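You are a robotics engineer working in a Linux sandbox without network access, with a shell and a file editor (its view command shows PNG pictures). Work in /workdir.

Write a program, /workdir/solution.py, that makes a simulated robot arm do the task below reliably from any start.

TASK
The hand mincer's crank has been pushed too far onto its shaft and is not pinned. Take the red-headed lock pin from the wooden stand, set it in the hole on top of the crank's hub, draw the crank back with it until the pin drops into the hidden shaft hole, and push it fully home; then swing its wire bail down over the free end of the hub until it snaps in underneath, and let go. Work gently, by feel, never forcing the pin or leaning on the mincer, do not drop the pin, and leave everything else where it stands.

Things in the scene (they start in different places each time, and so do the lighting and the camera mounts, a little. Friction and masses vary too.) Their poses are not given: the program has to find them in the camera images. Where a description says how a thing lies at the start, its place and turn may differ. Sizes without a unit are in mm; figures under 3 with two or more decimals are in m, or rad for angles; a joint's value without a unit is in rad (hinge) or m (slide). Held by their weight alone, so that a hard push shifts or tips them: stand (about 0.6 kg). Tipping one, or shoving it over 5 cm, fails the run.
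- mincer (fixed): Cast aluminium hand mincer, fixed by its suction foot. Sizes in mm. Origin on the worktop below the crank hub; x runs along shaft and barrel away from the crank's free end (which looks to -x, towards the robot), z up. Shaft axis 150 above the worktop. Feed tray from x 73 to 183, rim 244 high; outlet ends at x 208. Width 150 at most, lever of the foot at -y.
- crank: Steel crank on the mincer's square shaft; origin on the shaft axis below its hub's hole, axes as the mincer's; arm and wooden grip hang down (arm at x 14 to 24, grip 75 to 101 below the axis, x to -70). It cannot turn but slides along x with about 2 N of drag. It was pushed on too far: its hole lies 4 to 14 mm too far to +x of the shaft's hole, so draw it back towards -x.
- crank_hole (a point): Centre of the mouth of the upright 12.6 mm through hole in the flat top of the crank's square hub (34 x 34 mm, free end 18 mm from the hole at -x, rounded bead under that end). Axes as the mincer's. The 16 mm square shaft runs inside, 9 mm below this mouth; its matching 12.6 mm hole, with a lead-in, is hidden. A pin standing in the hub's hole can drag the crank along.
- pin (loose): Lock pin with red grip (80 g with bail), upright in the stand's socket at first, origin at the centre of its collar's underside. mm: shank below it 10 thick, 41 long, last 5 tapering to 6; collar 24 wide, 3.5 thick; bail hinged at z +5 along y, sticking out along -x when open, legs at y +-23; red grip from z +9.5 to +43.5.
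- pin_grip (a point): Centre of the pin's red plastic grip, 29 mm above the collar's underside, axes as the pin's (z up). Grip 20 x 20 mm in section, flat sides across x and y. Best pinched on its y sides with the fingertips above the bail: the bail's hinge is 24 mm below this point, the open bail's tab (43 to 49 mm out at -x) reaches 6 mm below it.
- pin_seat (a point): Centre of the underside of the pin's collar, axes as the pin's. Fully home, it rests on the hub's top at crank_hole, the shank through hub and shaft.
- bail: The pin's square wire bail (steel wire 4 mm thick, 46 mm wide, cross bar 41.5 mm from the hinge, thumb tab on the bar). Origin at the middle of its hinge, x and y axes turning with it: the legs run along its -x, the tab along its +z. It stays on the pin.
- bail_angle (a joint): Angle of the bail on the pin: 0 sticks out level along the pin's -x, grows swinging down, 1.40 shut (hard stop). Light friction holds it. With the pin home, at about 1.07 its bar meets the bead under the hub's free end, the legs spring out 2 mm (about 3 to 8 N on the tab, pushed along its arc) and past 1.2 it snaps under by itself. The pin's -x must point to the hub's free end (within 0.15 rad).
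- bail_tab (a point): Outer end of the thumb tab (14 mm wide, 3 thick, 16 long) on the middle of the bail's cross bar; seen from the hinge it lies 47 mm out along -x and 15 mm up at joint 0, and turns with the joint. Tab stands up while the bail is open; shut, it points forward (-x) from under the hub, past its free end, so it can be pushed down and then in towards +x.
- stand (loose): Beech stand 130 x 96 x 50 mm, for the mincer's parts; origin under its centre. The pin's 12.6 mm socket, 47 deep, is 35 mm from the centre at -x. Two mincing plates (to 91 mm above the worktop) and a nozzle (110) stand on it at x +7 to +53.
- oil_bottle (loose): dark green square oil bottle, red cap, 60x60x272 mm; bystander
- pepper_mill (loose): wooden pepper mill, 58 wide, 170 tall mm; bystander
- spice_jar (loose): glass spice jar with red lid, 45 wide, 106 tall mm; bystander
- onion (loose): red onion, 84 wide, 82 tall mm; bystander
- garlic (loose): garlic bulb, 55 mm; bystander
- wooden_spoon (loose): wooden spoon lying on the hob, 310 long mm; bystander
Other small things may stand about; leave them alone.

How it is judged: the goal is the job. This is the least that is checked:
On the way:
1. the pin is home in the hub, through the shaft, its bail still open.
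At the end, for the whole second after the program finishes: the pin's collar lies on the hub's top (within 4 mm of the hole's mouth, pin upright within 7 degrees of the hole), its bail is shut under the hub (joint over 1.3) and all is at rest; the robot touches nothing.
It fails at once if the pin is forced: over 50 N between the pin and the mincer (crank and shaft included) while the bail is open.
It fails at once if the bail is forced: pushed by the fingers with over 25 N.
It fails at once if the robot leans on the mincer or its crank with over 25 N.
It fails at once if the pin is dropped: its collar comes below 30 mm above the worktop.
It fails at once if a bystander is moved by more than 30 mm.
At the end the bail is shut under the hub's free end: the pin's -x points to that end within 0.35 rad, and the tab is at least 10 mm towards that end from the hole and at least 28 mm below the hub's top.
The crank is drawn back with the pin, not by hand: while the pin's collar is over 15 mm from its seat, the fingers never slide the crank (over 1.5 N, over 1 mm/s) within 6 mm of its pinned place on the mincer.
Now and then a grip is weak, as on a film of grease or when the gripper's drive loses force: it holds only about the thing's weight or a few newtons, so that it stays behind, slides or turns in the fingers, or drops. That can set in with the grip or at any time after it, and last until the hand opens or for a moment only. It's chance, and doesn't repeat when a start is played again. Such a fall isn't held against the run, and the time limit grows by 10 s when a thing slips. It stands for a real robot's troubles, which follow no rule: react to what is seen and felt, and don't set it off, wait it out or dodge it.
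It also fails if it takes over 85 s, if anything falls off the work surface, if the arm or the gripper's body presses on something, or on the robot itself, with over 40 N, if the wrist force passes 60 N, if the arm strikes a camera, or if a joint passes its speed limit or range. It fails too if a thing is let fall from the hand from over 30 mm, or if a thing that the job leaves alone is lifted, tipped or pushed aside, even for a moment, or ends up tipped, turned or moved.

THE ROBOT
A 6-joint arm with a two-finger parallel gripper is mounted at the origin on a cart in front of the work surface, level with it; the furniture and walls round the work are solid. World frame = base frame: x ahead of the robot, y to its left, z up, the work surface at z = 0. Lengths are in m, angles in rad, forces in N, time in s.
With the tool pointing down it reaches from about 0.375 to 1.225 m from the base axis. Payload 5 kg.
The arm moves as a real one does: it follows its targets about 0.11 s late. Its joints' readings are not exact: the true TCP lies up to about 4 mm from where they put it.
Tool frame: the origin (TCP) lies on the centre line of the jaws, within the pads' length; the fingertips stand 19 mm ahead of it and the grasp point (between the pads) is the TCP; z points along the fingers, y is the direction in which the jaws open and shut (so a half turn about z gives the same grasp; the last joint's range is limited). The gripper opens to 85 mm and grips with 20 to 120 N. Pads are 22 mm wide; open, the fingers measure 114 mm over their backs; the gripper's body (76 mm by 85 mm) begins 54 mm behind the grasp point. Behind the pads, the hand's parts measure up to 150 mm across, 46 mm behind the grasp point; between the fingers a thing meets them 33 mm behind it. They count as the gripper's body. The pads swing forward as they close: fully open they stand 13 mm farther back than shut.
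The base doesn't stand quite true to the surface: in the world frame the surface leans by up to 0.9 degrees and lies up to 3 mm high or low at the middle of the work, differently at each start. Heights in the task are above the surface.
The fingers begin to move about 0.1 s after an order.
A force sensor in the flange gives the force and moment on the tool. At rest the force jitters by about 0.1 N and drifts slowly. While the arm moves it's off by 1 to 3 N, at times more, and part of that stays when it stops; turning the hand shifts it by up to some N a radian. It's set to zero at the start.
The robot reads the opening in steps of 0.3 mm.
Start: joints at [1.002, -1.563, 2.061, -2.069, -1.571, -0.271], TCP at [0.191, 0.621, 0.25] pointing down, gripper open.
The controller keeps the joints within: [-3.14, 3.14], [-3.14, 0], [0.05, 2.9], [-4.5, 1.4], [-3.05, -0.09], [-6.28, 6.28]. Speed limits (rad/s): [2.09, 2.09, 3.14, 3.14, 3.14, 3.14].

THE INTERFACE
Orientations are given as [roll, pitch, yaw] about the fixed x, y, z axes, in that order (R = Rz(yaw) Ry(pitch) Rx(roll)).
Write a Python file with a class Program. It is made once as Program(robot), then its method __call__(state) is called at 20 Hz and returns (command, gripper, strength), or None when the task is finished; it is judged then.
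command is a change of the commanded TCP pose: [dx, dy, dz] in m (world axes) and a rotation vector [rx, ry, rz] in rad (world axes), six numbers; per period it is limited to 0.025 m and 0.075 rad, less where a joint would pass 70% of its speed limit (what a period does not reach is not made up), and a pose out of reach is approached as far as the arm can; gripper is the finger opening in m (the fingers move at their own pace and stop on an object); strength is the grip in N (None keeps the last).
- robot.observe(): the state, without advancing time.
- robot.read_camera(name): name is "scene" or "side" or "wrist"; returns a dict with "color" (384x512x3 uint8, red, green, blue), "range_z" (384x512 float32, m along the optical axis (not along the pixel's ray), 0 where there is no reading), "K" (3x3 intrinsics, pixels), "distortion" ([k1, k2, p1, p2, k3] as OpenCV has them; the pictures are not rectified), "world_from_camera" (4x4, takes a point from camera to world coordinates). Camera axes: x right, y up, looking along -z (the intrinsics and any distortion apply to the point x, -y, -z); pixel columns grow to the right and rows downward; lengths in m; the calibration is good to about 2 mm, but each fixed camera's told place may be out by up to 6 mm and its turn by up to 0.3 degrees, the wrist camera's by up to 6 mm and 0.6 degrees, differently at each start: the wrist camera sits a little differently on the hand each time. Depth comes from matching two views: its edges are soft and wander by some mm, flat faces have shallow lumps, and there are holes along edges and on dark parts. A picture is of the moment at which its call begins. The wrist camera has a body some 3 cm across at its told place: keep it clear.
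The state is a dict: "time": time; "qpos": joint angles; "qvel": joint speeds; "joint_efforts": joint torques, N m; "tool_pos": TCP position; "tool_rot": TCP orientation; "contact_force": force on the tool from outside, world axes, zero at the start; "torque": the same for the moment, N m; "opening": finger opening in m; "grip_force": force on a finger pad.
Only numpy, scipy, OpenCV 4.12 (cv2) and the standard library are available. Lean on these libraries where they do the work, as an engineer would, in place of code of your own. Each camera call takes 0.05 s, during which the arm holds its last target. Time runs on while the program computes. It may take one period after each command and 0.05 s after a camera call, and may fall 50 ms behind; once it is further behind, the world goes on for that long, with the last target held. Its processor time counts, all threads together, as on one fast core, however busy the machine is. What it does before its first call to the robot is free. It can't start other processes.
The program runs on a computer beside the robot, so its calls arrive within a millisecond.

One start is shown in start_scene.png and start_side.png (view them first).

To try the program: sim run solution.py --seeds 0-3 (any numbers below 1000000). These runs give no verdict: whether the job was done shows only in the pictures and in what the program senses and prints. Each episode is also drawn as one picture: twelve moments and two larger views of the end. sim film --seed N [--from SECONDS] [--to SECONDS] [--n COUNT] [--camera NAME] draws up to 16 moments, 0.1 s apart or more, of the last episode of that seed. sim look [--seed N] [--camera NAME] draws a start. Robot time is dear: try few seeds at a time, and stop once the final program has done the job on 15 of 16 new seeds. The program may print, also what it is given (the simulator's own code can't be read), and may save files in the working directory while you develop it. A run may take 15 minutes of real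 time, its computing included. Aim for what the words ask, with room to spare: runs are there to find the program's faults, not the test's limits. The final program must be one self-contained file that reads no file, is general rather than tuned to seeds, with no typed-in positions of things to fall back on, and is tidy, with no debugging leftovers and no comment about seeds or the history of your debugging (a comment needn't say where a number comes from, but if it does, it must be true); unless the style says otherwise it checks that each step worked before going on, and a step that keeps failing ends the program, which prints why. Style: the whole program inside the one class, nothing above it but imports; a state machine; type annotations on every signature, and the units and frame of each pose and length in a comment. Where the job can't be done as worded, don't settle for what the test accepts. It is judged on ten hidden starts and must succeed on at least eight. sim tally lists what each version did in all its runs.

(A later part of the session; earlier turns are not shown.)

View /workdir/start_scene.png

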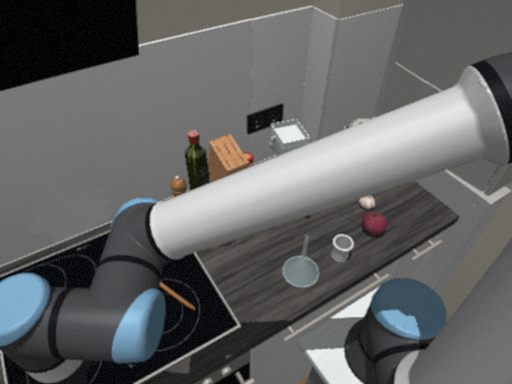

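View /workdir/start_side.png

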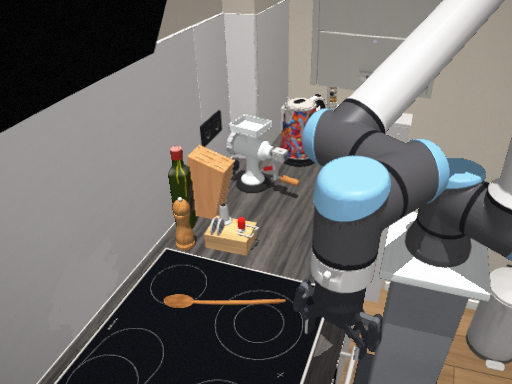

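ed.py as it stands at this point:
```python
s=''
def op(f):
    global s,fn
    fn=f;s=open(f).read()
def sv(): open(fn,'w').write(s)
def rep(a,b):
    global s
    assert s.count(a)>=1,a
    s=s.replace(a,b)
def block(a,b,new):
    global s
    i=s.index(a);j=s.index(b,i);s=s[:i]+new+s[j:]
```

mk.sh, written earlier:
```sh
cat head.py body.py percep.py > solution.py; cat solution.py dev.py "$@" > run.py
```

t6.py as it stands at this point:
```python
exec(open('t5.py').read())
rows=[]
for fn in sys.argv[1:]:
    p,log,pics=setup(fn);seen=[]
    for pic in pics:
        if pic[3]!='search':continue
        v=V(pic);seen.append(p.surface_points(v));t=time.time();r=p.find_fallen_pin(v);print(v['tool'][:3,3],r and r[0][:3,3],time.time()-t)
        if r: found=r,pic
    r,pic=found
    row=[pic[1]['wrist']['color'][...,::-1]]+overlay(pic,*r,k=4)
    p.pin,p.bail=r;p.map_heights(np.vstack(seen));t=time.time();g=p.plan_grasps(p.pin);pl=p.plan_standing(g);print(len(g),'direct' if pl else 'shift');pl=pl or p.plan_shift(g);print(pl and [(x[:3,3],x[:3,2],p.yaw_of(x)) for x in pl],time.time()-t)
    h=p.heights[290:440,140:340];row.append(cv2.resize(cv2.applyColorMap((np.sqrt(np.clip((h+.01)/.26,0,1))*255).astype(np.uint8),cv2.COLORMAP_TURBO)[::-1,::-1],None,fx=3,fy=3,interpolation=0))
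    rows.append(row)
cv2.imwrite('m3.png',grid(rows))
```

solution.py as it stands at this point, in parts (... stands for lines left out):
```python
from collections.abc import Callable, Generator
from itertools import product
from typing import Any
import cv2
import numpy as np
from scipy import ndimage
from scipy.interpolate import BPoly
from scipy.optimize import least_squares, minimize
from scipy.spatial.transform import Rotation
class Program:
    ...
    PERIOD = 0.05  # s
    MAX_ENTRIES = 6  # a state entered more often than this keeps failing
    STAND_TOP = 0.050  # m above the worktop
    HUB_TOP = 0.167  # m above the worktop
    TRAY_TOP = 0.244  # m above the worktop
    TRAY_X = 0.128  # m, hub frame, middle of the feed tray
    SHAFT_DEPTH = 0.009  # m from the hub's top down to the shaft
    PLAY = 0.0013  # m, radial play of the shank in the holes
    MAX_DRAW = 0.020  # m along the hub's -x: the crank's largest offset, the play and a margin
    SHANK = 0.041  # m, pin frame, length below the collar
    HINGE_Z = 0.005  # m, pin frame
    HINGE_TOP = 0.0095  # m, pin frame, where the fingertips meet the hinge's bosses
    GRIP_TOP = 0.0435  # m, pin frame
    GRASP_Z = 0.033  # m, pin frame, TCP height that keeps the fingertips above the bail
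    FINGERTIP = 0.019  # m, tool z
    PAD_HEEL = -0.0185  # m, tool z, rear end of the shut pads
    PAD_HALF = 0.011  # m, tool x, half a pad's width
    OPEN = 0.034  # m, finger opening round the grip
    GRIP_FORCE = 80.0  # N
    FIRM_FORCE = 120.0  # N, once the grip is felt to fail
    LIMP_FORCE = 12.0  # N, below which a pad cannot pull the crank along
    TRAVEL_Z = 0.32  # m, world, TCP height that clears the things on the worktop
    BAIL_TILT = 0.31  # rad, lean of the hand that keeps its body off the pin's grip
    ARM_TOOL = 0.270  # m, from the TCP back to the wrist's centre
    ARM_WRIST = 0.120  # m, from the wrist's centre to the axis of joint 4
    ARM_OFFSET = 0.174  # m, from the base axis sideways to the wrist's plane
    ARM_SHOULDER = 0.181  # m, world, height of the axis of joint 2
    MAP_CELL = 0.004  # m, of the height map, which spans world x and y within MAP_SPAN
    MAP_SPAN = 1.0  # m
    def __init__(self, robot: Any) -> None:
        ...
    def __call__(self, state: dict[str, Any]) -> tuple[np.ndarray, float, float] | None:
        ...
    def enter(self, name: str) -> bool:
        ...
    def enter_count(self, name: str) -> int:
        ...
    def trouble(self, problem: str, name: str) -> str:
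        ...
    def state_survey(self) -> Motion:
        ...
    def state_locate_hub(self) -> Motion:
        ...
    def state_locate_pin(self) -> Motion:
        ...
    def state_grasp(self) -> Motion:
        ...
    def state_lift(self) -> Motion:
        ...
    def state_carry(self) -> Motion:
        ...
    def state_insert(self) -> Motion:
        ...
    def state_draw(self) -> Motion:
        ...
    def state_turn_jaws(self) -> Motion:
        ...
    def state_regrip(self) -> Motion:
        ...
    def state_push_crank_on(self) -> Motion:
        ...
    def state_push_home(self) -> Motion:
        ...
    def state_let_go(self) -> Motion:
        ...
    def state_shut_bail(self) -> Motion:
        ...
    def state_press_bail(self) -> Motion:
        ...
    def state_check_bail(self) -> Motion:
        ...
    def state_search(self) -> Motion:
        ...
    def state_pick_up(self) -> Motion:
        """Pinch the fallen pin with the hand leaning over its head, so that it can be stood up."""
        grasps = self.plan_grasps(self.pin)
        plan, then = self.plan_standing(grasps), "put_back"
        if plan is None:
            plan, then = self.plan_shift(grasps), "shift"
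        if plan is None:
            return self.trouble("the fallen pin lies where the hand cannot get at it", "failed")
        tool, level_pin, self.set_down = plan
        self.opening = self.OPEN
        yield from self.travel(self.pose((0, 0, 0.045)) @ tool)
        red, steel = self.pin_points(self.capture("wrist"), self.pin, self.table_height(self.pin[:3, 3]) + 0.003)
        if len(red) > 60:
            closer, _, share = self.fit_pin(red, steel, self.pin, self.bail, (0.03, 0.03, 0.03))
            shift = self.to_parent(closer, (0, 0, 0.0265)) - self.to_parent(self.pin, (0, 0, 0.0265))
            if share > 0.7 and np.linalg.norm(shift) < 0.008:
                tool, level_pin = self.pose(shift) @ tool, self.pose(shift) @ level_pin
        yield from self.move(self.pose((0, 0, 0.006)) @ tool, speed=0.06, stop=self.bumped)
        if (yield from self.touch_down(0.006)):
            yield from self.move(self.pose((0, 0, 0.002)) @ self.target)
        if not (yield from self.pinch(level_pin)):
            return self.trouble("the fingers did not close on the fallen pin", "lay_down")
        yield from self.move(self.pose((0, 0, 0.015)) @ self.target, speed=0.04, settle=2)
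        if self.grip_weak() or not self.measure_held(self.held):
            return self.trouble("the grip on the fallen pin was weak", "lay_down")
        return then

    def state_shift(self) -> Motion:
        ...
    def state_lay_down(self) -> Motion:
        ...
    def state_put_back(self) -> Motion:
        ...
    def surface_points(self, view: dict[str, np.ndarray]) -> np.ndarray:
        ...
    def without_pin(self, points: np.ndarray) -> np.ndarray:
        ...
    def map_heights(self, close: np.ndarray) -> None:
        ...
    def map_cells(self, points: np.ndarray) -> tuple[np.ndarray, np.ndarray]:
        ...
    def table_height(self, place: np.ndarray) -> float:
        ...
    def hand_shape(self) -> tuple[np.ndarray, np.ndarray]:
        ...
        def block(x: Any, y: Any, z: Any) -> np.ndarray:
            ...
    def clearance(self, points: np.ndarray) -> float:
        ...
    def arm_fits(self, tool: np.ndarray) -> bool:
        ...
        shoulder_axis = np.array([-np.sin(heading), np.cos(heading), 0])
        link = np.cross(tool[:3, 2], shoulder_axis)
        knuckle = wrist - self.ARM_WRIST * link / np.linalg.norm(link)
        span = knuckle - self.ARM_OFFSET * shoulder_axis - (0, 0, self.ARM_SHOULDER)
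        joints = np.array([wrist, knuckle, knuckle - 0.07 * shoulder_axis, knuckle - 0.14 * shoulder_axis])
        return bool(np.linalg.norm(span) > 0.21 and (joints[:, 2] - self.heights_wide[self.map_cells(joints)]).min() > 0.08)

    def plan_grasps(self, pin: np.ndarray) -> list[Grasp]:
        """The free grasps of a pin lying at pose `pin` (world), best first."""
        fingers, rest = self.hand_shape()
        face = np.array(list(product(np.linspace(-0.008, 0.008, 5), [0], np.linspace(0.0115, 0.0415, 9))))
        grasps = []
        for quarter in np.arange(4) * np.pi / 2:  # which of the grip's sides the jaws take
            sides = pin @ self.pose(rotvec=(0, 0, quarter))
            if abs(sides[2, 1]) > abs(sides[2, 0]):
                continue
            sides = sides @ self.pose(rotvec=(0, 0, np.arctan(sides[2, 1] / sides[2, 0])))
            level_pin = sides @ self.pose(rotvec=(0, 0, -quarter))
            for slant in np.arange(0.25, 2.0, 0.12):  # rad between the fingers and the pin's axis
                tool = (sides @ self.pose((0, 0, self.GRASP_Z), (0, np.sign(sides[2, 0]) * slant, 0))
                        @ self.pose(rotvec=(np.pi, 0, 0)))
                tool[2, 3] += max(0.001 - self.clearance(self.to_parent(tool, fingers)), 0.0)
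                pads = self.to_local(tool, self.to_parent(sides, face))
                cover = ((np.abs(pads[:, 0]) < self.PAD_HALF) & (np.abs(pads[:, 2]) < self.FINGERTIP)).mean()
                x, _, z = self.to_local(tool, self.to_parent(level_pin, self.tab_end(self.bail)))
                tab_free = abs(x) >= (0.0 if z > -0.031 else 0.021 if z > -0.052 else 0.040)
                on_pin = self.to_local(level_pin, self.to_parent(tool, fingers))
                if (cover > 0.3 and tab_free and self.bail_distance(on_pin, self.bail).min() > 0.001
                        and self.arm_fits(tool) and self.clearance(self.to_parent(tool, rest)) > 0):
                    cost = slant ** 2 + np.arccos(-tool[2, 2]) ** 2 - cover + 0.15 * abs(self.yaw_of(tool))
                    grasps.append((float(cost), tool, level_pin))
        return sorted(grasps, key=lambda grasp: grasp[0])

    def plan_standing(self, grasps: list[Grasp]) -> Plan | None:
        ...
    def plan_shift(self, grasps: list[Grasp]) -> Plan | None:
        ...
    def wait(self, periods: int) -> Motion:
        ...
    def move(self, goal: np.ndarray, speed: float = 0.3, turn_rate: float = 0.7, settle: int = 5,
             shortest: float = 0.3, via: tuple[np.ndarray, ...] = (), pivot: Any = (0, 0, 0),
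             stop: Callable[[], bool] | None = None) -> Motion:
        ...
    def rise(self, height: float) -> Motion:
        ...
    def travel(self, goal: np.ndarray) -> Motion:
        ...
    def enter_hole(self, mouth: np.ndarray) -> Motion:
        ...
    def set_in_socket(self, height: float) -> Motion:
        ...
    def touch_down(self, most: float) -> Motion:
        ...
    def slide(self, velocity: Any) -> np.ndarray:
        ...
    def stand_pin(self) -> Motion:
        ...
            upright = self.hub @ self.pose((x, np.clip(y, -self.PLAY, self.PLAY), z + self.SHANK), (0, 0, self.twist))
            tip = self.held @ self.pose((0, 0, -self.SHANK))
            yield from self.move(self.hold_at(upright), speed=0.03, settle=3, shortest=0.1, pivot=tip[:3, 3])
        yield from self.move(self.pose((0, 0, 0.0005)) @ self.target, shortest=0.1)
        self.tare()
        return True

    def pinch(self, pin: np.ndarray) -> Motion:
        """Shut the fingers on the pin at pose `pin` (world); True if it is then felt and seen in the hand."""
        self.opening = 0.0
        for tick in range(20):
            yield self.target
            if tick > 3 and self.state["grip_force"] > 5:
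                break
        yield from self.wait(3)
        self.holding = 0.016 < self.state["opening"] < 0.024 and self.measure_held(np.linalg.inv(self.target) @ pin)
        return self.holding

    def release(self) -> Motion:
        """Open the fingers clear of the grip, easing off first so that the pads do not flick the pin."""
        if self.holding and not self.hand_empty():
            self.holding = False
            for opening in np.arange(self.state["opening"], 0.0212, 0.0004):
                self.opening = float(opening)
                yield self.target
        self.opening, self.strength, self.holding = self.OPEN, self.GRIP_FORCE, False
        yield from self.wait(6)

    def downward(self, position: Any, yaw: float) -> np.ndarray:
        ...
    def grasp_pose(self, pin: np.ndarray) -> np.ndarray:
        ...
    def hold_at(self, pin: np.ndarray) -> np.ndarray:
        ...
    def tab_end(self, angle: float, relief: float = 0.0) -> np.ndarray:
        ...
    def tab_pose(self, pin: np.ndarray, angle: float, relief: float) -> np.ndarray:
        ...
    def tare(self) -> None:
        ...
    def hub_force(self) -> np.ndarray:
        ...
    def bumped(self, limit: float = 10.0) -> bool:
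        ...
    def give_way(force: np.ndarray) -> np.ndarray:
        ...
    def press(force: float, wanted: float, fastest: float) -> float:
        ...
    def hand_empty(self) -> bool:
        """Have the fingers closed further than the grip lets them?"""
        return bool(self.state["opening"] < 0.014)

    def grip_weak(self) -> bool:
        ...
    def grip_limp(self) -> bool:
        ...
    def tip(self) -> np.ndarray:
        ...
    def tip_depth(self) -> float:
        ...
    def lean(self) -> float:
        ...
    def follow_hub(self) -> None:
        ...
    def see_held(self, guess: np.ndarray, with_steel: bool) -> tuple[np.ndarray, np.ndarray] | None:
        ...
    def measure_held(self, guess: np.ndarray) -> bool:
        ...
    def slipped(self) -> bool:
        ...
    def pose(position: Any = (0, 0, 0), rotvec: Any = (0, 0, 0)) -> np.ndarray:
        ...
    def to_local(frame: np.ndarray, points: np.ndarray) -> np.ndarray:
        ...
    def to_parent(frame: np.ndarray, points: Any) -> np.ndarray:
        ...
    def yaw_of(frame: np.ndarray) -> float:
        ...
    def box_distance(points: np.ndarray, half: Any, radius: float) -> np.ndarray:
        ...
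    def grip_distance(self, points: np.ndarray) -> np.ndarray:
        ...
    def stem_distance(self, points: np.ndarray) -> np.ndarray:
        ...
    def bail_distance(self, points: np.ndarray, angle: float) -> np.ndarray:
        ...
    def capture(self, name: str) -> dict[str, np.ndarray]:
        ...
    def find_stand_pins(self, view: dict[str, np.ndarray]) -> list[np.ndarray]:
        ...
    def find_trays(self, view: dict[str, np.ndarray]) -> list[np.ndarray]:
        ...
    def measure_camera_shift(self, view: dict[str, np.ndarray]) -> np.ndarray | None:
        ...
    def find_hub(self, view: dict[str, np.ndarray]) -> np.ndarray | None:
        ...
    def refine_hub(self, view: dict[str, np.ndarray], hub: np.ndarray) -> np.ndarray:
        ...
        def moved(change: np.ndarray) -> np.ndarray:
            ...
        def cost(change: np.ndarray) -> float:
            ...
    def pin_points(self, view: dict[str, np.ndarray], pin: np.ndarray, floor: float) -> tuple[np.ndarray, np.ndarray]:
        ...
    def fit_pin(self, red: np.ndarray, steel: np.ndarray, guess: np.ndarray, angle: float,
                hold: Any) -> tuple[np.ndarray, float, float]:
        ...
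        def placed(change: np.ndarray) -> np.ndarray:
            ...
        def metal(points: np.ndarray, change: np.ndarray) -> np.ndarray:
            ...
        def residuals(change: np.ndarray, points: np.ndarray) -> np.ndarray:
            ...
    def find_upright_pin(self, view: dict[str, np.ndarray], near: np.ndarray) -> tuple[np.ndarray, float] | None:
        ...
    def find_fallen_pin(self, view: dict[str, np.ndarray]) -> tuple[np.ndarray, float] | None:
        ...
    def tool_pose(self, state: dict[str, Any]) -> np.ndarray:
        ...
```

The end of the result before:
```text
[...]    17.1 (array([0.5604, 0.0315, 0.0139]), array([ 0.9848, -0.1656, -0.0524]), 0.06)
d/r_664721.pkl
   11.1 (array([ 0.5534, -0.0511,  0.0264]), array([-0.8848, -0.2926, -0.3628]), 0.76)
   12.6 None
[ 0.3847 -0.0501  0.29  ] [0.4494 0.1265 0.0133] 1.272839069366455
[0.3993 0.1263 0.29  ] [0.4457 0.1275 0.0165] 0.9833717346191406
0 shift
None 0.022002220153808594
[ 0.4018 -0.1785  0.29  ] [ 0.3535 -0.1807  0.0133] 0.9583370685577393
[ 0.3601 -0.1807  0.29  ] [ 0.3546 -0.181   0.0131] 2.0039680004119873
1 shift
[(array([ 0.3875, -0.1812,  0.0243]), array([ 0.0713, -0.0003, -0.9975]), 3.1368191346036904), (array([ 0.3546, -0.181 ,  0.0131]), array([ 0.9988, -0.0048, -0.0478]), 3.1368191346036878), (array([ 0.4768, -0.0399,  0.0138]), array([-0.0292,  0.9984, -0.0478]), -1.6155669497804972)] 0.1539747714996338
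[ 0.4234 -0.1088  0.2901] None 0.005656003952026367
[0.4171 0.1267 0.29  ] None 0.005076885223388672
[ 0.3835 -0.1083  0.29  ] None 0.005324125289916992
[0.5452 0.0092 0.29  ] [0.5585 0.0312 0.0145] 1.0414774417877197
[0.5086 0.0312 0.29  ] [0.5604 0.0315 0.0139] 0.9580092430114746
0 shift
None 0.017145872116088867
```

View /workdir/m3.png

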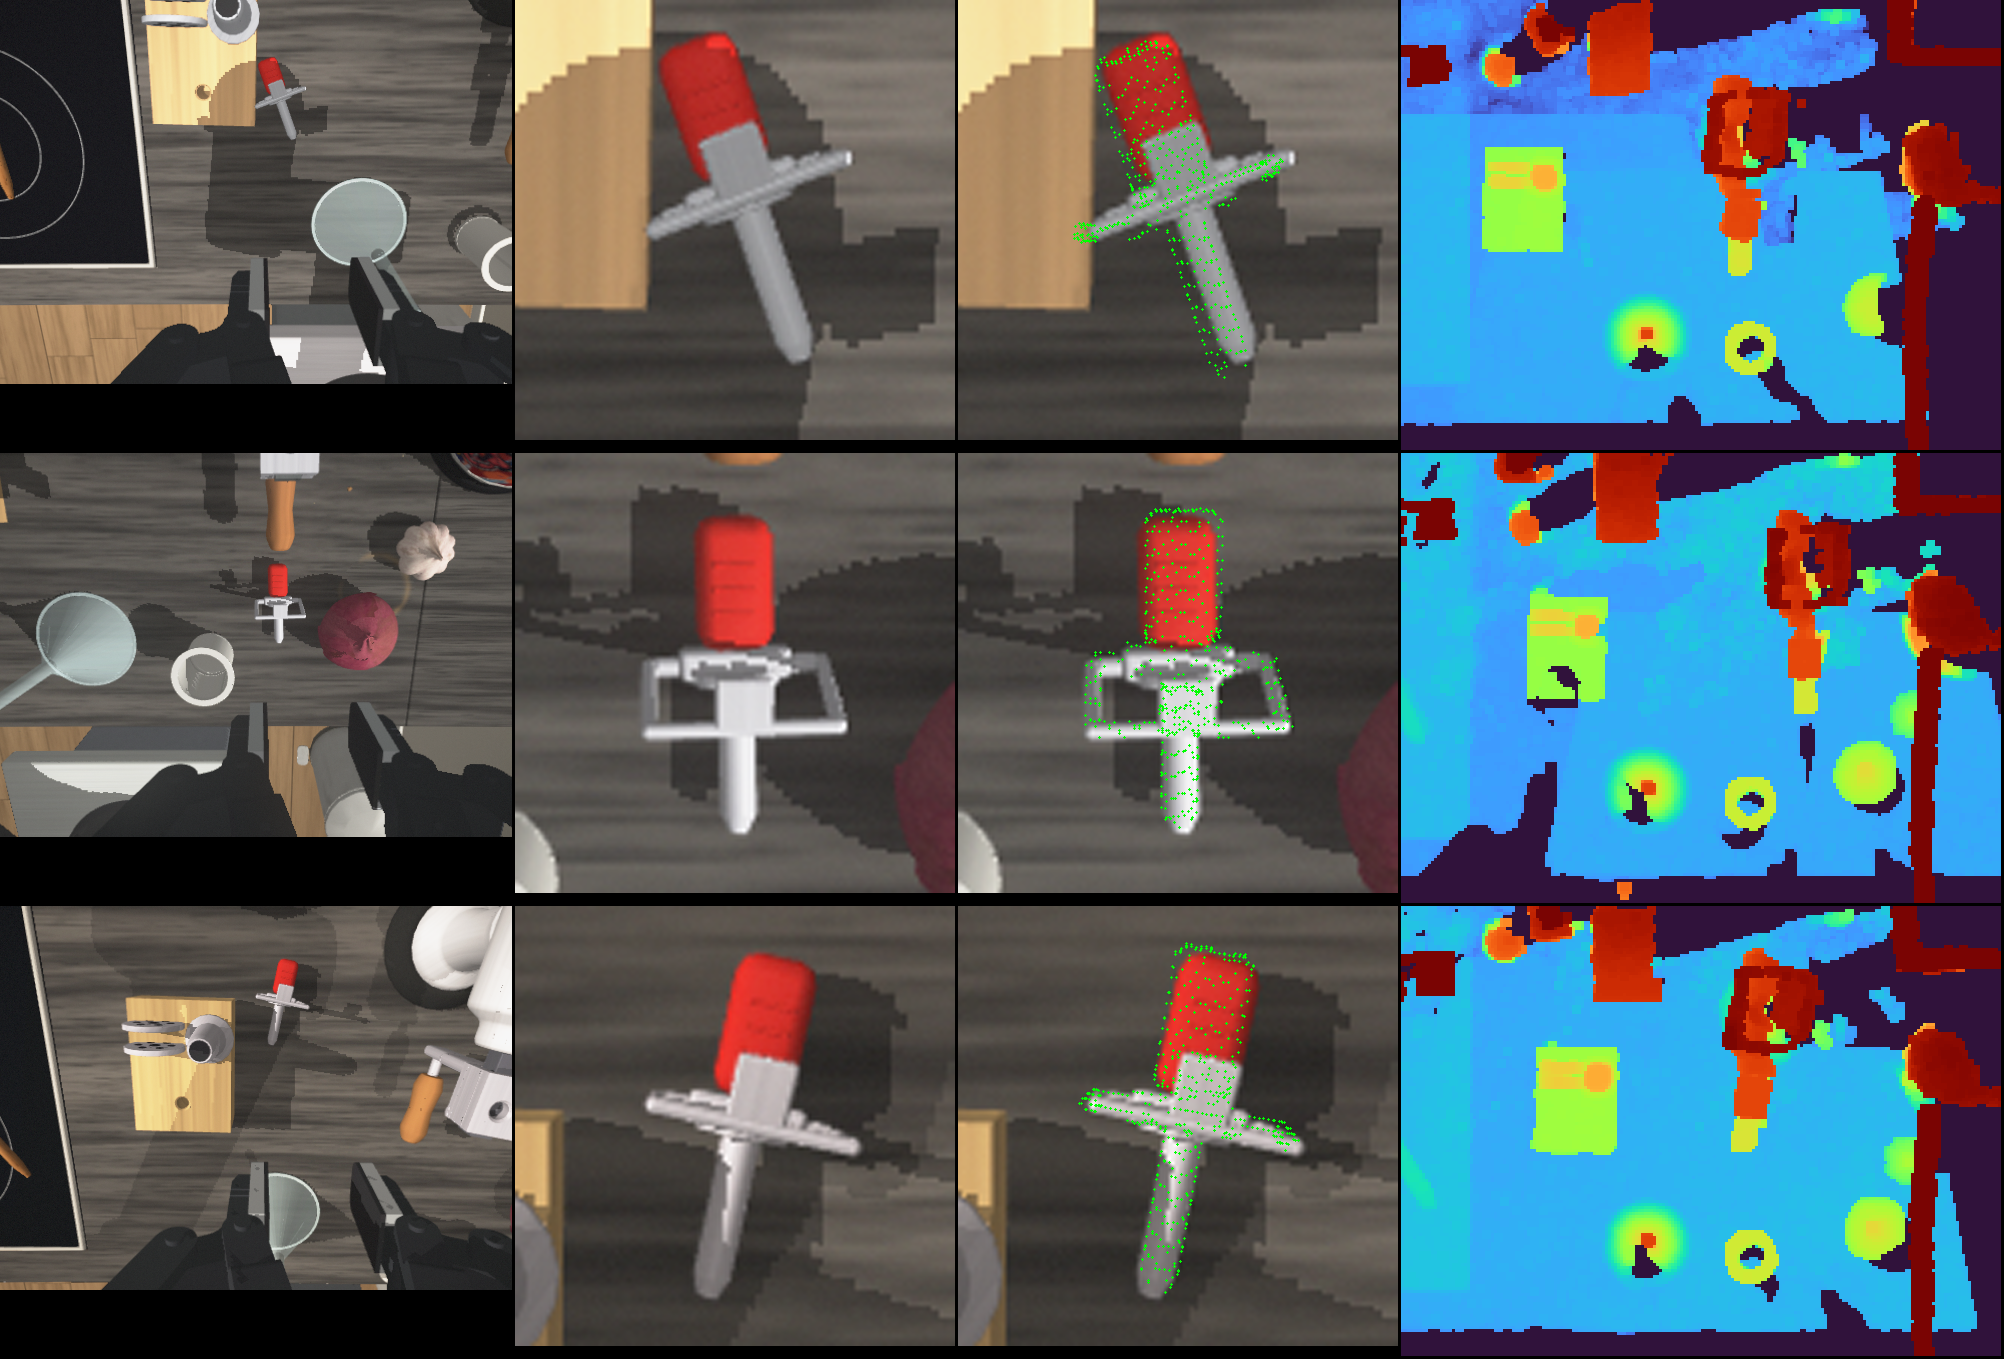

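```bash
cd /workdir; python3 - <<'E'
import ed
from ed import op,rep,block,sv
op('body.py')
block("        grasps = self.plan_grasps(self.pin)\n","        if plan is None:\n            return self.trouble","""        grasps = self.plan_grasps(self.pin)
        plan, then, by_shank = self.plan_standing(grasps), "put_back", False
        if plan is None:
            plan, then = self.plan_shift(grasps), "shift"
        if plan is None:
            plan, by_shank = self.plan_shift(self.plan_grasps(self.pin, by_shank=True)), True
""")
rep("self.pinch(level_pin))","self.pinch(level_pin, by_shank))")
rep('''        if self.grip_weak() or not self.measure_held(self.held):
            return self.trouble("the grip on''','''        if self.grip_weak() or not (by_shank or self.measure_held(self.held)):
            return self.trouble("the grip on''')
rep('''def pinch(self, pin: np.ndarray) -> Motion:
        """Shut the fingers on the pin at pose `pin` (world); True if it is then felt and seen in the hand."""''','''def pinch(self, pin: np.ndarray, by_shank: bool = False) -> Motion:
        """Shut the fingers on the grip (or shank) of the pin at pose `pin` (world); True if they hold it."""''')
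rep('''        self.holding = 0.016 < self.state["opening"] < 0.024 and self.measure_held(np.linalg.inv(self.target) @ pin)
''','''        fits = abs(self.state["opening"] - (0.010 if by_shank else 0.020)) < 0.004
        self.holding = fits and (by_shank or self.measure_held(np.linalg.inv(self.target) @ pin))
''')
rep('''closed further than the grip lets them?"""
        return bool(self.state["opening"] < 0.014)''','''closed further than any part of the pin would let them?"""
        return bool(self.state["opening"] < 0.006)''')
rep('''np.arange(self.state["opening"], 0.0212, 0.0004):''','''self.state["opening"] + np.arange(0, 0.0025, 0.0004):''')
rep('''def plan_grasps(self, pin: np.ndarray) -> list[Grasp]:
        """The free grasps of a pin lying at pose `pin` (world), best first."""''','''def plan_grasps(self, pin: np.ndarray, by_shank: bool = False) -> list[Grasp]:
        """The free grasps on the grip (or shank) of a pin lying at pose `pin` (world), best first."""''')
rep('''        face = np.array(list(product(np.linspace(-0.008, 0.008, 5), [0], np.linspace(0.0115, 0.0415, 9))))
''','''        # m, pin frame: the TCP's place on the axis, and the half width and ends of what the pads may cover
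        along, half, ends = (-0.026, 0.002, (-0.036, -0.016)) if by_shank else (self.GRASP_Z, 0.008, (0.0115, 0.0415))
        face = np.array(list(product(np.linspace(-half, half, 5), [0], np.linspace(*ends, 9))))
''')
rep("level_pin = sides @ self.pose(rotvec=(0, 0, -quarter))","level_pin = pin if by_shank else sides @ self.pose(rotvec=(0, 0, -quarter))")
rep("np.arange(0.25, 2.0, 0.12):  # rad","np.arange(1.45 if by_shank else 0.25, 2.2, 0.12):  # rad")
rep("self.pose((0, 0, self.GRASP_Z), (0, np.sign","self.pose((0, 0, along), (0, np.sign")
rep("(cover > 0.3 and","(cover > (0.7 if by_shank else 0.3) and")
sv()
op('t6.py');rep("pl=pl or p.plan_shift(g);","pl=pl or p.plan_shift(g) or p.plan_shift(p.plan_grasps(p.pin,True));");sv()
E
sh mk.sh exp3.py; OMP_NUM_THREADS=1 python3 t6.py d/r_966954.pkl d/r_1309763.pkl d/r_1088755.pkl d/r_1231942.pkl | grep -v '^\[ *0'; sed -n 1,480p solution.py
```

```text
0 shift
None 0.024255037307739258
0 shift
[(array([ 0.392 , -0.0402,  0.0217]), array([ 0.0054, -0.0315, -0.9995]), 1.7407492059949081), (array([ 0.3876, -0.0146,  0.0095]), array([-0.1691,  0.9851, -0.0312]), -2.3588745683024657), (array([0.341 , 0.2309, 0.0111]), array([-0.0292,  0.9991, -0.0312]), -2.499623774297374)] 0.359041690826416
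0 shift
None 0.05269360542297363
0 shift
None 0.01708221435546875
from collections.abc import Callable, Generator
from itertools import product
from typing import Any

import cv2
import numpy as np
from scipy import ndimage
from scipy.interpolate import BPoly
from scipy.optimize import least_squares, minimize
from scipy.spatial.transform import Rotation


class Program:
    """Pins the mincer's crank to its shaft and shuts the pin's bail.

    A state machine: each `state_*` method is a generator that yields the commanded TCP pose
    once per period and returns the name of the next state.

    Units are m, rad, N and s. Poses are 4x4 matrices. Frames:
      world: the robot's base, z up.      tool: at the TCP, z along the fingers, jaws along y.
      hub: at the mouth of the hub's hole, x towards the mincer, z up.
      pin: at the centre of the collar's underside, z up the grip, the open bail at -x.
    """

    Motion = Generator[np.ndarray, None, Any]
    Grasp = tuple[float, np.ndarray, np.ndarray]  # cost; poses (world) of the tool and of the pin between level jaws
    Plan = tuple[np.ndarray, np.ndarray, np.ndarray]  # those two poses, and the pin's pose (world) when set down

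    PERIOD = 0.05  # s
    MAX_ENTRIES = 6  # a state entered more often than this keeps failing

    STAND_TOP = 0.050  # m above the worktop
    HUB_TOP = 0.167  # m above the worktop
    TRAY_TOP = 0.244  # m above the worktop
    TRAY_X = 0.128  # m, hub frame, middle of the feed tray
    SHAFT_DEPTH = 0.009  # m from the hub's top down to the shaft
    PLAY = 0.0013  # m, radial play of the shank in the holes
    MAX_DRAW = 0.020  # m along the hub's -x: the crank's largest offset, the play and a margin

    SHANK = 0.041  # m, pin frame, length below the collar
    HINGE_Z = 0.005  # m, pin frame
    HINGE_TOP = 0.0095  # m, pin frame, where the fingertips meet the hinge's bosses
    GRIP_TOP = 0.0435  # m, pin frame
    GRASP_Z = 0.033  # m, pin frame, TCP height that keeps the fingertips above the bail

    FINGERTIP = 0.019  # m, tool z
    PAD_HEEL = -0.0185  # m, tool z, rear end of the shut pads
    PAD_HALF = 0.011  # m, tool x, half a pad's width
    OPEN = 0.034  # m, finger opening round the grip
    GRIP_FORCE = 80.0  # N
    FIRM_FORCE = 120.0  # N, once the grip is felt to fail
    LIMP_FORCE = 12.0  # N, below which a pad cannot pull the crank along
    TRAVEL_Z = 0.32  # m, world, TCP height that clears the things on the worktop
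    BAIL_TILT = 0.31  # rad, lean of the hand that keeps its body off the pin's grip

    ARM_TOOL = 0.270  # m, from the TCP back to the wrist's centre
    ARM_WRIST = 0.120  # m, from the wrist's centre to the axis of joint 4
    ARM_OFFSET = 0.174  # m, from the base axis sideways to the wrist's plane
    ARM_SHOULDER = 0.181  # m, world, height of the axis of joint 2
    MAP_CELL = 0.004  # m, of the height map, which spans world x and y within MAP_SPAN
    MAP_SPAN = 1.0  # m

    def __init__(self, robot: Any) -> None:
        self.robot = robot
        self.state: dict[str, Any] = {}
        self.activity = self.state_survey()
        self.entries: dict[str, int] = {}
        self.problem = ""  # what last went wrong
        self.target = np.eye(4)  # commanded TCP pose, world
        self.opening = 0.0  # m, commanded
        self.strength = self.GRIP_FORCE  # N, commanded
        self.force_zero = np.zeros(3)  # N, world
        self.bump_zero = np.zeros(3)  # N, world, reading at the start of the present move
        self.rays: dict[str, np.ndarray] = {}  # per camera and pixel, camera frame, at 1 m depth
        self.camera_shift = np.zeros(3)  # m, tool frame, error of the wrist camera's told place
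        self.camera_place = np.zeros(3)  # m, tool frame, of the wrist camera
        self.tray_guesses: list[np.ndarray] = []  # m, world
        self.pin_guesses: list[np.ndarray] = []  # m, world, of the grip
        self.room = np.zeros((0, 3))  # m, world, the surroundings as the fixed cameras saw them
        self.round_stand = np.zeros((0, 3))  # m, world, the stand's surroundings by the wrist camera
        self.heights = np.zeros((0, 0))  # m, world z of whatever is highest over each map cell
        self.heights_wide = np.zeros((0, 0))  # m, the same within the radius of a wrist joint
        self.socket: np.ndarray | None = None  # m, world, mouth of the stand's socket
        self.set_down = np.eye(4)  # pose, world, where a picked-up pin is to go
        self.hub = np.eye(4)  # pose, world
        self.pin = np.eye(4)  # pose, world, where the pin was last seen or left
        self.bail = 0.0  # rad
        self.holding = False
        self.held = np.eye(4)  # the pin's pose, tool frame
        self.held_by_grip = np.eye(4)  # the same from the red grip alone, to tell slips by
        self.twist = 0.0  # rad about z, wanted turn of the pin in the hub frame
        self.hub_start = np.eye(4)  # pose, world, before the crank is drawn

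    def __call__(self, state: dict[str, Any]) -> tuple[np.ndarray, float, float] | None:
        if not self.state:
            self.target = self.tool_pose(state)
        self.state = state
        if self.holding and self.grip_weak():
            self.strength = self.FIRM_FORCE
        while True:
            try:
                goal = next(self.activity)
                break
            except StopIteration as finished:
                if not self.enter(finished.value):
                    return None
        turn = Rotation.from_matrix(goal[:3, :3] @ self.target[:3, :3].T).as_rotvec()
        command = np.r_[goal[:3, 3] - self.target[:3, 3], turn]
        self.target = goal
        return command, self.opening, self.strength

    def enter(self, name: str) -> bool:
        """Switch to the named state; False if the program ends instead."""
        if name == "done":
            print("Done: the pin is home and its bail is shut.")
            return False
        if name == "failed" or self.enter_count(name) > self.MAX_ENTRIES:
            print(f"Giving up: {self.problem}.")
            return False
        self.activity = getattr(self, f"state_{name}")()
        return True

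    def enter_count(self, name: str) -> int:
        """Count one more try of the named step."""
        self.entries[name] = self.entries.get(name, 0) + 1
        return self.entries[name]

    def trouble(self, problem: str, name: str) -> str:
        """Report a failed check and pass on the name of the state that deals with it."""
        self.problem = problem
        print(f"{self.state['time']:.1f} s: {problem}; next: {name}")
        return name

    # -------------------------------------------------------------------- states

    def state_survey(self) -> Motion:
        """Find the pin and the mincer roughly with the fixed cameras."""
        for attempt in range(2):
            for name in ("side", "scene"):
                view = self.capture(name)
                points = view["points"][view["solid"] & (view["points"][..., 2] < 0.7)]
                hand = self.target[:2, 3]
                on_arm = np.clip(points[:, :2] @ hand / (hand @ hand), 0, 1)[:, None] * hand
                self.room = np.vstack([self.room, points[np.linalg.norm(points[:, :2] - on_arm, axis=1) > 0.24]])
                self.pin_guesses += self.find_stand_pins(view)[:2]
                self.tray_guesses += self.find_trays(view)[:2]
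                if self.pin_guesses and self.tray_guesses:
                    return "locate_hub"
            if attempt == 0:  # the arm may be in the way: swing it on a little
                yield from self.move(self.pose((0, 0, 0.05), (0, 0, 0.3)) @ self.target)
        return self.trouble("the fixed cameras do not show both the pin and the mincer", "failed")

    def state_locate_hub(self) -> Motion:
        """Check the wrist camera against the shut pads, then measure the hub from above."""
        if not self.tray_guesses:
            return self.trouble("the crank's hub was not found", "failed")
        tray = self.tray_guesses.pop(0)
        look = self.downward((tray[0] - self.TRAY_X, tray[1], self.TRAVEL_Z), 0.0)
        tall = self.room[self.room[:, 2] > self.TRAVEL_Z - 0.02]
        if (np.linalg.norm((tall - look[:3, 3])[:, :2], axis=1) < 0.08).sum() > 30:
            return self.trouble("no room for the hand over what seemed to be the mincer", "locate_hub")
        yield from self.move(look)
        shift = self.measure_camera_shift(self.capture("wrist"))
        if shift is None:
            self.tray_guesses.insert(0, tray)
            return self.trouble("the wrist camera does not show the pads", "locate_hub")
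        self.camera_shift += shift
        hub = self.find_hub(self.capture("wrist"))
        if hub is not None:
            # Seen from where the pin will hover, camera errors are the same for hole and pin.
            yield from self.move(self.grasp_pose(hub @ self.pose((0, 0, self.SHANK + 0.010))))
            hub = self.find_hub(self.capture("wrist"))
        if hub is None:
            yield from self.rise(self.TRAVEL_Z)
            return self.trouble("no hub where the mincer seemed to be", "locate_hub")
        self.hub, self.hub_start = hub, hub.copy()
        return "locate_pin"

    def state_locate_pin(self) -> Motion:
        """Find the pin in its stand from above."""
        if not self.pin_guesses:
            return self.trouble("the pin was not found in its stand", "failed")
        guess = self.pin_guesses.pop(0)
        self.opening = self.OPEN
        yield from self.move(self.downward((guess[0], guess[1], self.TRAY_TOP + 0.035), 0.0))
        view = self.capture("wrist")
        found = self.find_upright_pin(view, guess)
        if found is None:
            return self.trouble("no pin where one seemed to be", "locate_pin")
        self.pin, self.bail = found
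        self.round_stand = self.without_pin(self.surface_points(view))
        return "grasp"

    def state_grasp(self) -> Motion:
        """Take a close look at the standing pin and pinch its grip."""
        self.opening = self.OPEN
        yield from self.move(self.grasp_pose(self.pin @ self.pose((-0.02, 0, 0.04))), speed=0.2)
        found = self.find_upright_pin(self.capture("wrist"), self.to_parent(self.pin, (0, 0, 0.03)))
        if found is None:
            return self.trouble("the pin is not where it stood", "search")
        self.pin, self.bail = found
        self.pin = self.pose(self.pin[:3, 3], (0, 0, self.yaw_of(self.pin)))
        if not (yield from self.move(self.grasp_pose(self.pin), speed=0.08, stop=self.bumped)):
            return self.trouble("the fingers met something on the way to the grip", "grasp")
        self.tare()
        if not (yield from self.pinch(self.pin)):
            yield from self.release()
            return self.trouble("the fingers did not close on the grip", "grasp")
        if self.pin[2, 3] > self.HUB_TOP - 0.02:
            return "push_home"
        self.socket = self.pin[:3, 3].copy() if self.socket is None else self.socket
        return "lift"

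    def state_lift(self) -> Motion:
        """Raise the pin, and check that it comes along while the socket can still catch it."""
        yield from self.move(self.pose((0, 0, 0.020)) @ self.target, speed=0.05, settle=2)
        if not (self.slipped() or self.grip_weak()):
            return "carry"
        yield from self.wait(3)
        if self.measure_held(self.held) and not self.grip_limp():
            yield from self.set_in_socket(self.pin[2, 3])
        else:
            yield from self.release()
        return self.trouble("the grip was weak when the pin was lifted", "grasp")

    def state_carry(self) -> Motion:
        """Bring the pin over the hub's hole, its bail towards the free end."""
        hover = self.hold_at(self.hub @ self.pose((0, 0, self.SHANK + 0.030)))
        above = self.target.copy()
        above[2, 3] = hover[2, 3]
        if not (yield from self.move(hover, speed=0.2, via=(above, above), stop=self.grip_limp)):
            # Stopping keeps a pin that is sliding out from being thrown among the other things.
            yield from self.wait(4)
            if not self.hand_empty() and self.measure_held(self.held):
                above[:2, 3] = self.target[:2, 3]
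                yield from self.move(hover, speed=0.15, via=(above, above), stop=self.hand_empty)
        if self.hand_empty() or not self.measure_held(self.held):
            return self.trouble("the pin fell on the way", "search")
        return "insert"

    def state_insert(self) -> Motion:
        """Lower the pin's tip through the hub's hole until it stands on the shaft."""
        self.twist = 0.0
        if not (yield from self.enter_hole(self.hub)):
            if self.hand_empty():
                return self.trouble("the pin fell at the hub", "search")
            return self.trouble("the pin does not enter the hub's hole", "insert")
        self.hub[:2, 3] = self.tip()[:2]
        for _ in range(40):
            if self.hub_force()[2] > 1.5 or self.tip_depth() > self.SHAFT_DEPTH + 0.001:
                break
            yield self.slide((0, 0, -0.003))
        return "draw"

    def state_draw(self) -> Motion:
        """Draw the crank back with the pin pressed lightly on the shaft, until the pin drops in."""
        for tick in range(400):
            force = self.hub_force()
            dropped = self.tip_depth() > self.SHAFT_DEPTH + 0.009
            slipped = (dropped or tick % 5 == 4) and self.slipped()
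            if self.hand_empty():
                return self.trouble("the pin fell at the hub", "search")
            if dropped and not slipped:
                return "push_home"
            if self.grip_limp() and self.entries.get("regrip", 0) < 2:
                return self.trouble("the grip has gone limp at the hub", "regrip")
            if self.lean() > 0.08 or (self.twist == 0 and self.strength == self.FIRM_FORCE):
                return self.trouble("the grip is too weak to draw the crank by friction", "turn_jaws")
            drawn = -self.to_local(self.hub_start, self.tip())[0]
            if drawn > self.MAX_DRAW or np.linalg.norm(force) > 20:
                break
            # The draw slows as the tip loses its support, so the pin cannot skim over the hole.
            pull = 0.005 * np.clip((force[2] - 1.0) / 2.0, 0, 1) * np.clip((9 - force[0]) / 3, -0.5, 1)
            yield self.slide((-pull, self.give_way(force)[1], self.press(force[2], 4.0, 0.006)))
            self.follow_hub()
        return self.trouble("the pin did not find the shaft's hole", "push_crank_on")

    def state_turn_jaws(self) -> Motion:
        """Right the pin and give it a quarter turn, so that a pad's face pulls it and friction need not."""
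        self.twist = np.pi / 2
        if not (yield from self.stand_pin()):
            return self.trouble("the pin fell at the hub", "search")
        return "draw"

    def state_regrip(self) -> Motion:
        """Renew a limp grip. A pin that only stands on the shaft topples when let go of, so the
        fingertips first slide down onto its hinge and clamp it against the shaft."""
        clamp_z = self.HINGE_TOP + self.FINGERTIP  # m, pin frame, of the TCP
        lowest = self.hub[2, 3] + self.SHANK + clamp_z - self.SHAFT_DEPTH  # m, world, with the pin on the shaft
        for _ in range(50):
            force = self.hub_force()[2]
            if force > 7 or self.target[2, 3] < lowest - 0.012 or self.hand_empty():
                break
            yield self.slide((0, 0, self.press(force, 10.0, 0.014 if self.target[2, 3] > lowest + 0.001 else 0.007)))
        if not self.measure_held(self.held):
            return self.trouble("the pin fell at the hub", "search")
        if self.hub_force()[2] > 5 and self.held[2, 3] < clamp_z + 0.0015:
            self.opening, self.strength, self.holding = 0.026, self.GRIP_FORCE, False
            for _ in range(5):
                yield self.slide((0, 0, self.press(self.hub_force()[2], 10.0, 0.005)))
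            yield from self.pinch(self.target @ self.held)
        if not (yield from self.stand_pin()):
            return self.trouble("the pin fell at the hub", "search")
        return "draw"

    def state_push_crank_on(self) -> Motion:
        """Slide the crank back to where it began, for another draw."""
        yield from self.move(self.pose((0, 0, 0.001)) @ self.target)
        back = self.hub_start[:3, 0] * (self.PLAY - self.to_local(self.hub_start, self.tip())[0])
        yield from self.move(self.pose(back) @ self.target, speed=0.008, stop=self.bumped)
        return "turn_jaws"

    def state_push_home(self) -> Motion:
        """Lower the pin through shaft and hub, giving way sideways, until the collar bears."""
        self.twist = 0.0
        if self.lean() > 0.04 or abs(self.yaw_of(np.linalg.inv(self.hub) @ self.target @ self.held)) > 0.05:
            yield from self.stand_pin()
        pressed = 0
        for tick in range(200):
            if tick % 8 == 7 and self.slipped() and self.lean() > 0.06:
                break
            force, gap = self.hub_force(), self.SHANK - self.tip_depth()
            pressed = pressed + 1 if force[2] > 5 else 0
            if pressed > (3 if gap < 0.002 else 30):
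                break
            sideways = self.give_way(force) - (0.003 if tick < 8 else 0.0, 0.0)  # first off the hole's wall
            yield self.slide((*sideways, self.press(force[2], 7.0, 0.018 if gap > 0.005 else 0.005)))
            self.follow_hub()
        if self.tip_depth() < self.SHAFT_DEPTH + 0.012:
            return self.trouble("the pin sticks at the mouth of the shaft's hole", "turn_jaws")
        return "let_go"

    def state_let_go(self) -> Motion:
        """Release the pin and check that it is home, its bail towards the hub's free end."""
        self.pin = self.target @ self.held
        yield from self.release()
        yield from self.move(self.grasp_pose(self.hub @ self.pose((-0.025, 0, 0.045))), speed=0.12)
        found = self.find_upright_pin(self.capture("wrist"), self.to_parent(self.hub, (0, 0, 0.04)))
        if found is None:
            return self.trouble("the pin is not standing in the hub", "search")
        self.pin, self.bail = found
        offset = np.linalg.inv(self.hub) @ self.pin
        if offset[2, 3] > 0.002 or abs(self.yaw_of(offset)) > 0.1:
            return self.trouble("the pin is not home and square", "grasp")
        return "shut_bail"

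    def state_shut_bail(self) -> Motion:
        """Lead the tab round its arc with the shut fingertips until the bail snaps under."""
        self.opening = 0.0
        pin = self.pose(self.pin[:3, 3], (0, 0, self.yaw_of(self.pin)))
        angle = min(self.bail, 0.9) - 0.15
        above = self.tab_pose(pin, angle, 0.0)
        above[2, 3] = self.target[2, 3] - 0.005
        yield from self.move(above, speed=0.12, settle=0)
        yield from self.move(self.tab_pose(pin, angle, 0.0), speed=0.08)
        self.tare()
        relief = 0.0  # m, out from the hinge
        while angle < 1.30:
            force = self.hub_force()
            push = float(np.linalg.norm(force))
            if push > 16:
                break
            outward = np.array([-np.cos(angle - 0.31), 0, -np.sin(angle - 0.31)])
            relief = float(np.clip(relief + 0.0004 * self.PERIOD * (force @ outward), -0.002, 0.002))
            angle += self.PERIOD * (0.45 if angle < 0.92 and push < 4 else 0.15)
            yield self.tab_pose(pin, angle, relief)
        return "press_bail" if angle >= 1.30 else self.trouble("the bail resists", "check_bail")

    def state_press_bail(self) -> Motion:
        """Go down in front of the tab and nudge it in until the bail's hard stop is felt."""
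        pin = self.pose(self.pin[:3, 3], (0, 0, self.yaw_of(self.pin)))
        edge = self.pose((-self.PAD_HALF, 0, -self.FINGERTIP))  # tool frame, to the fingertips' inner edge
        hand = self.pose(rotvec=(0, -self.BAIL_TILT, 0)) @ self.pose(rotvec=(np.pi, 0, 0)) @ edge
        for place in ((-0.032, 0, -0.032), (-0.030, 0, -0.044)):  # m, pin frame, of that edge
            if not (yield from self.move(pin @ self.pose(place) @ hand, speed=0.03, settle=2, stop=self.bumped)):
                return self.trouble("the fingers met something in front of the tab", "check_bail")
        self.tare()
        for x in np.arange(-0.030, -0.016, 0.005 * self.PERIOD):
            if np.linalg.norm(self.hub_force()) > 4:
                break
            yield pin @ self.pose((x, 0, -0.044)) @ hand
        yield from self.move(pin @ self.pose((-0.032, 0, -0.042)) @ hand, speed=0.04, settle=0)
        return "check_bail"

    def state_check_bail(self) -> Motion:
        """From clear above, see that the pin is still home and the bail has gone under the hub."""
        yield from self.move(self.pose(-0.07 * self.target[:3, 2]) @ self.target, speed=0.12, settle=0)
        yield from self.move(self.hub @ self.pose((-0.05, 0, 0.075), (0, -self.BAIL_TILT, 0))
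                             @ self.pose(rotvec=(np.pi, 0, 0)), speed=0.12)
        view = self.capture("wrist")
        red, steel = self.pin_points(view, self.pin, self.hub[2, 3] - 0.05)
        if len(red) < 100:
            return self.trouble("the pin has left the hub", "search")
        self.pin, _, _ = self.fit_pin(red, steel[:0], self.pin, 0.0, (0.1, 0.1, 0.1))
        local = self.to_local(self.pin, steel)
        outside = local[(local[:, 0] < -0.027) & (np.abs(local[:, 1]) < 0.028)]
        angles = np.arange(-0.3, 1.25, 0.05)
        support = [(np.abs(self.bail_distance(outside, angle)) < 0.002).sum() for angle in angles]
        if max(support) > 25:
            self.bail = float(angles[np.argmax(support)])
            return self.trouble("the bail has not snapped under", "shut_bail")
        if self.pin[2, 3] - self.hub[2, 3] > 0.003:
            return self.trouble("the bail is down but the pin is not home", "failed")
        return "done"

    def state_search(self) -> Motion:
        """Look for a pin that has left the hand, from above the places where it may have fallen."""
        if self.socket is None:
            return self.trouble("the pin has gone from its stand", "failed")
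        lost_at = self.target[:3, 3].copy()
        yield from self.release()
        holes = (self.socket, self.hub[:3, 3])
        places = [lost_at - (0.08, 0, 0), self.socket - (0.05, 0, 0), self.hub[:3, 3] - (0.12, 0, 0),
                  (self.socket + self.hub[:3, 3]) / 2 + (0.06, 0, 0)]  # m, world
        seen = []
        for place in places:
            yield from self.travel(self.downward((max(place[0], 0.36), place[1], self.TRAVEL_Z - 0.03), 0.0))
            view = self.capture("wrist")
            seen.append(self.surface_points(view))
            for hole in holes:
                found = self.find_upright_pin(view, hole + (0, 0, 0.035))
                if found is not None and np.linalg.norm((found[0][:3, 3] - hole)[:2]) < 0.008:
                    self.pin, self.bail = found
                    return "grasp"
            found = self.find_fallen_pin(view)
            if found is not None:
                self.pin, self.bail = found
                self.map_heights(np.vstack(seen))
                above = self.downward((max(self.pin[0, 3] - 0.05, 0.36), self.pin[1, 3], self.target[2, 3]), 0.0)
                if self.arm_fits(above) and np.linalg.norm((above - self.target)[:3, 3]) > 0.03:
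                    yield from self.travel(above)
                    self.map_heights(np.vstack([*seen, self.surface_points(self.capture("wrist"))]))
                return "pick_up"
        return self.trouble("the fallen pin is nowhere to be seen", "failed")

    def state_pick_up(self) -> Motion:
        """Pinch the fallen pin with the hand leaning over its head, so that it can be stood up."""
        grasps = self.plan_grasps(self.pin)
        plan, then, by_shank = self.plan_standing(grasps), "put_back", False
        if plan is None:
            plan, then = self.plan_shift(grasps), "shift"
        if plan is None:
            plan, by_shank = self.plan_shift(self.plan_grasps(self.pin, by_shank=True)), True
        if plan is None:
            return self.trouble("the fallen pin lies where the hand cannot get at it", "failed")
        tool, level_pin, self.set_down = plan
        self.opening = self.OPEN
        yield from self.travel(self.pose((0, 0, 0.045)) @ tool)
        red, steel = self.pin_points(self.capture("wrist"), self.pin, self.table_height(self.pin[:3, 3]) + 0.003)
        if len(red) > 60:
            closer, _, share = self.fit_pin(red, steel, self.pin, self.bail, (0.03, 0.03, 0.03))
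            shift = self.to_parent(closer, (0, 0, 0.0265)) - self.to_parent(self.pin, (0, 0, 0.0265))
            if share > 0.7 and np.linalg.norm(shift) < 0.008:
                tool, level_pin = self.pose(shift) @ tool, self.pose(shift) @ level_pin
        yield from self.move(self.pose((0, 0, 0.006)) @ tool, speed=0.06, stop=self.bumped)
        if (yield from self.touch_down(0.006)):
            yield from self.move(self.pose((0, 0, 0.002)) @ self.target)
        if not (yield from self.pinch(level_pin, by_shank)):
            return self.trouble("the fingers did not close on the fallen pin", "lay_down")
        yield from self.move(self.pose((0, 0, 0.015)) @ self.target, speed=0.04, settle=2)
        if self.grip_weak() or not (by_shank or self.measure_held(self.held)):
            return self.trouble("the grip on the fallen pin was weak", "lay_down")
        return then

    def state_shift(self) -> Motion:
        """Take the pin to where the hand has room to lean over its head."""
        goal = self.set_down @ np.linalg.inv(self.pin) @ self.pose((0, 0, -0.015)) @ self.target
        yield from self.travel(self.pose((0, 0, 0.030)) @ goal)
        if self.hand_empty():
            return self.trouble("the pin fell while it was shifted", "search")
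        return "lay_down"

    def state_lay_down(self) -> Motion:
        """Lower the pin onto what is below it, let go, and see how it lies."""
        if self.holding and not self.grip_limp():
            yield from self.touch_down(0.040)
        yield from self.release()
        yield from self.move(self.pose((0, 0, 0.06)) @ self.target, speed=0.12)
        found = self.find_fallen_pin(self.capture("wrist"))
        if found is None:
```

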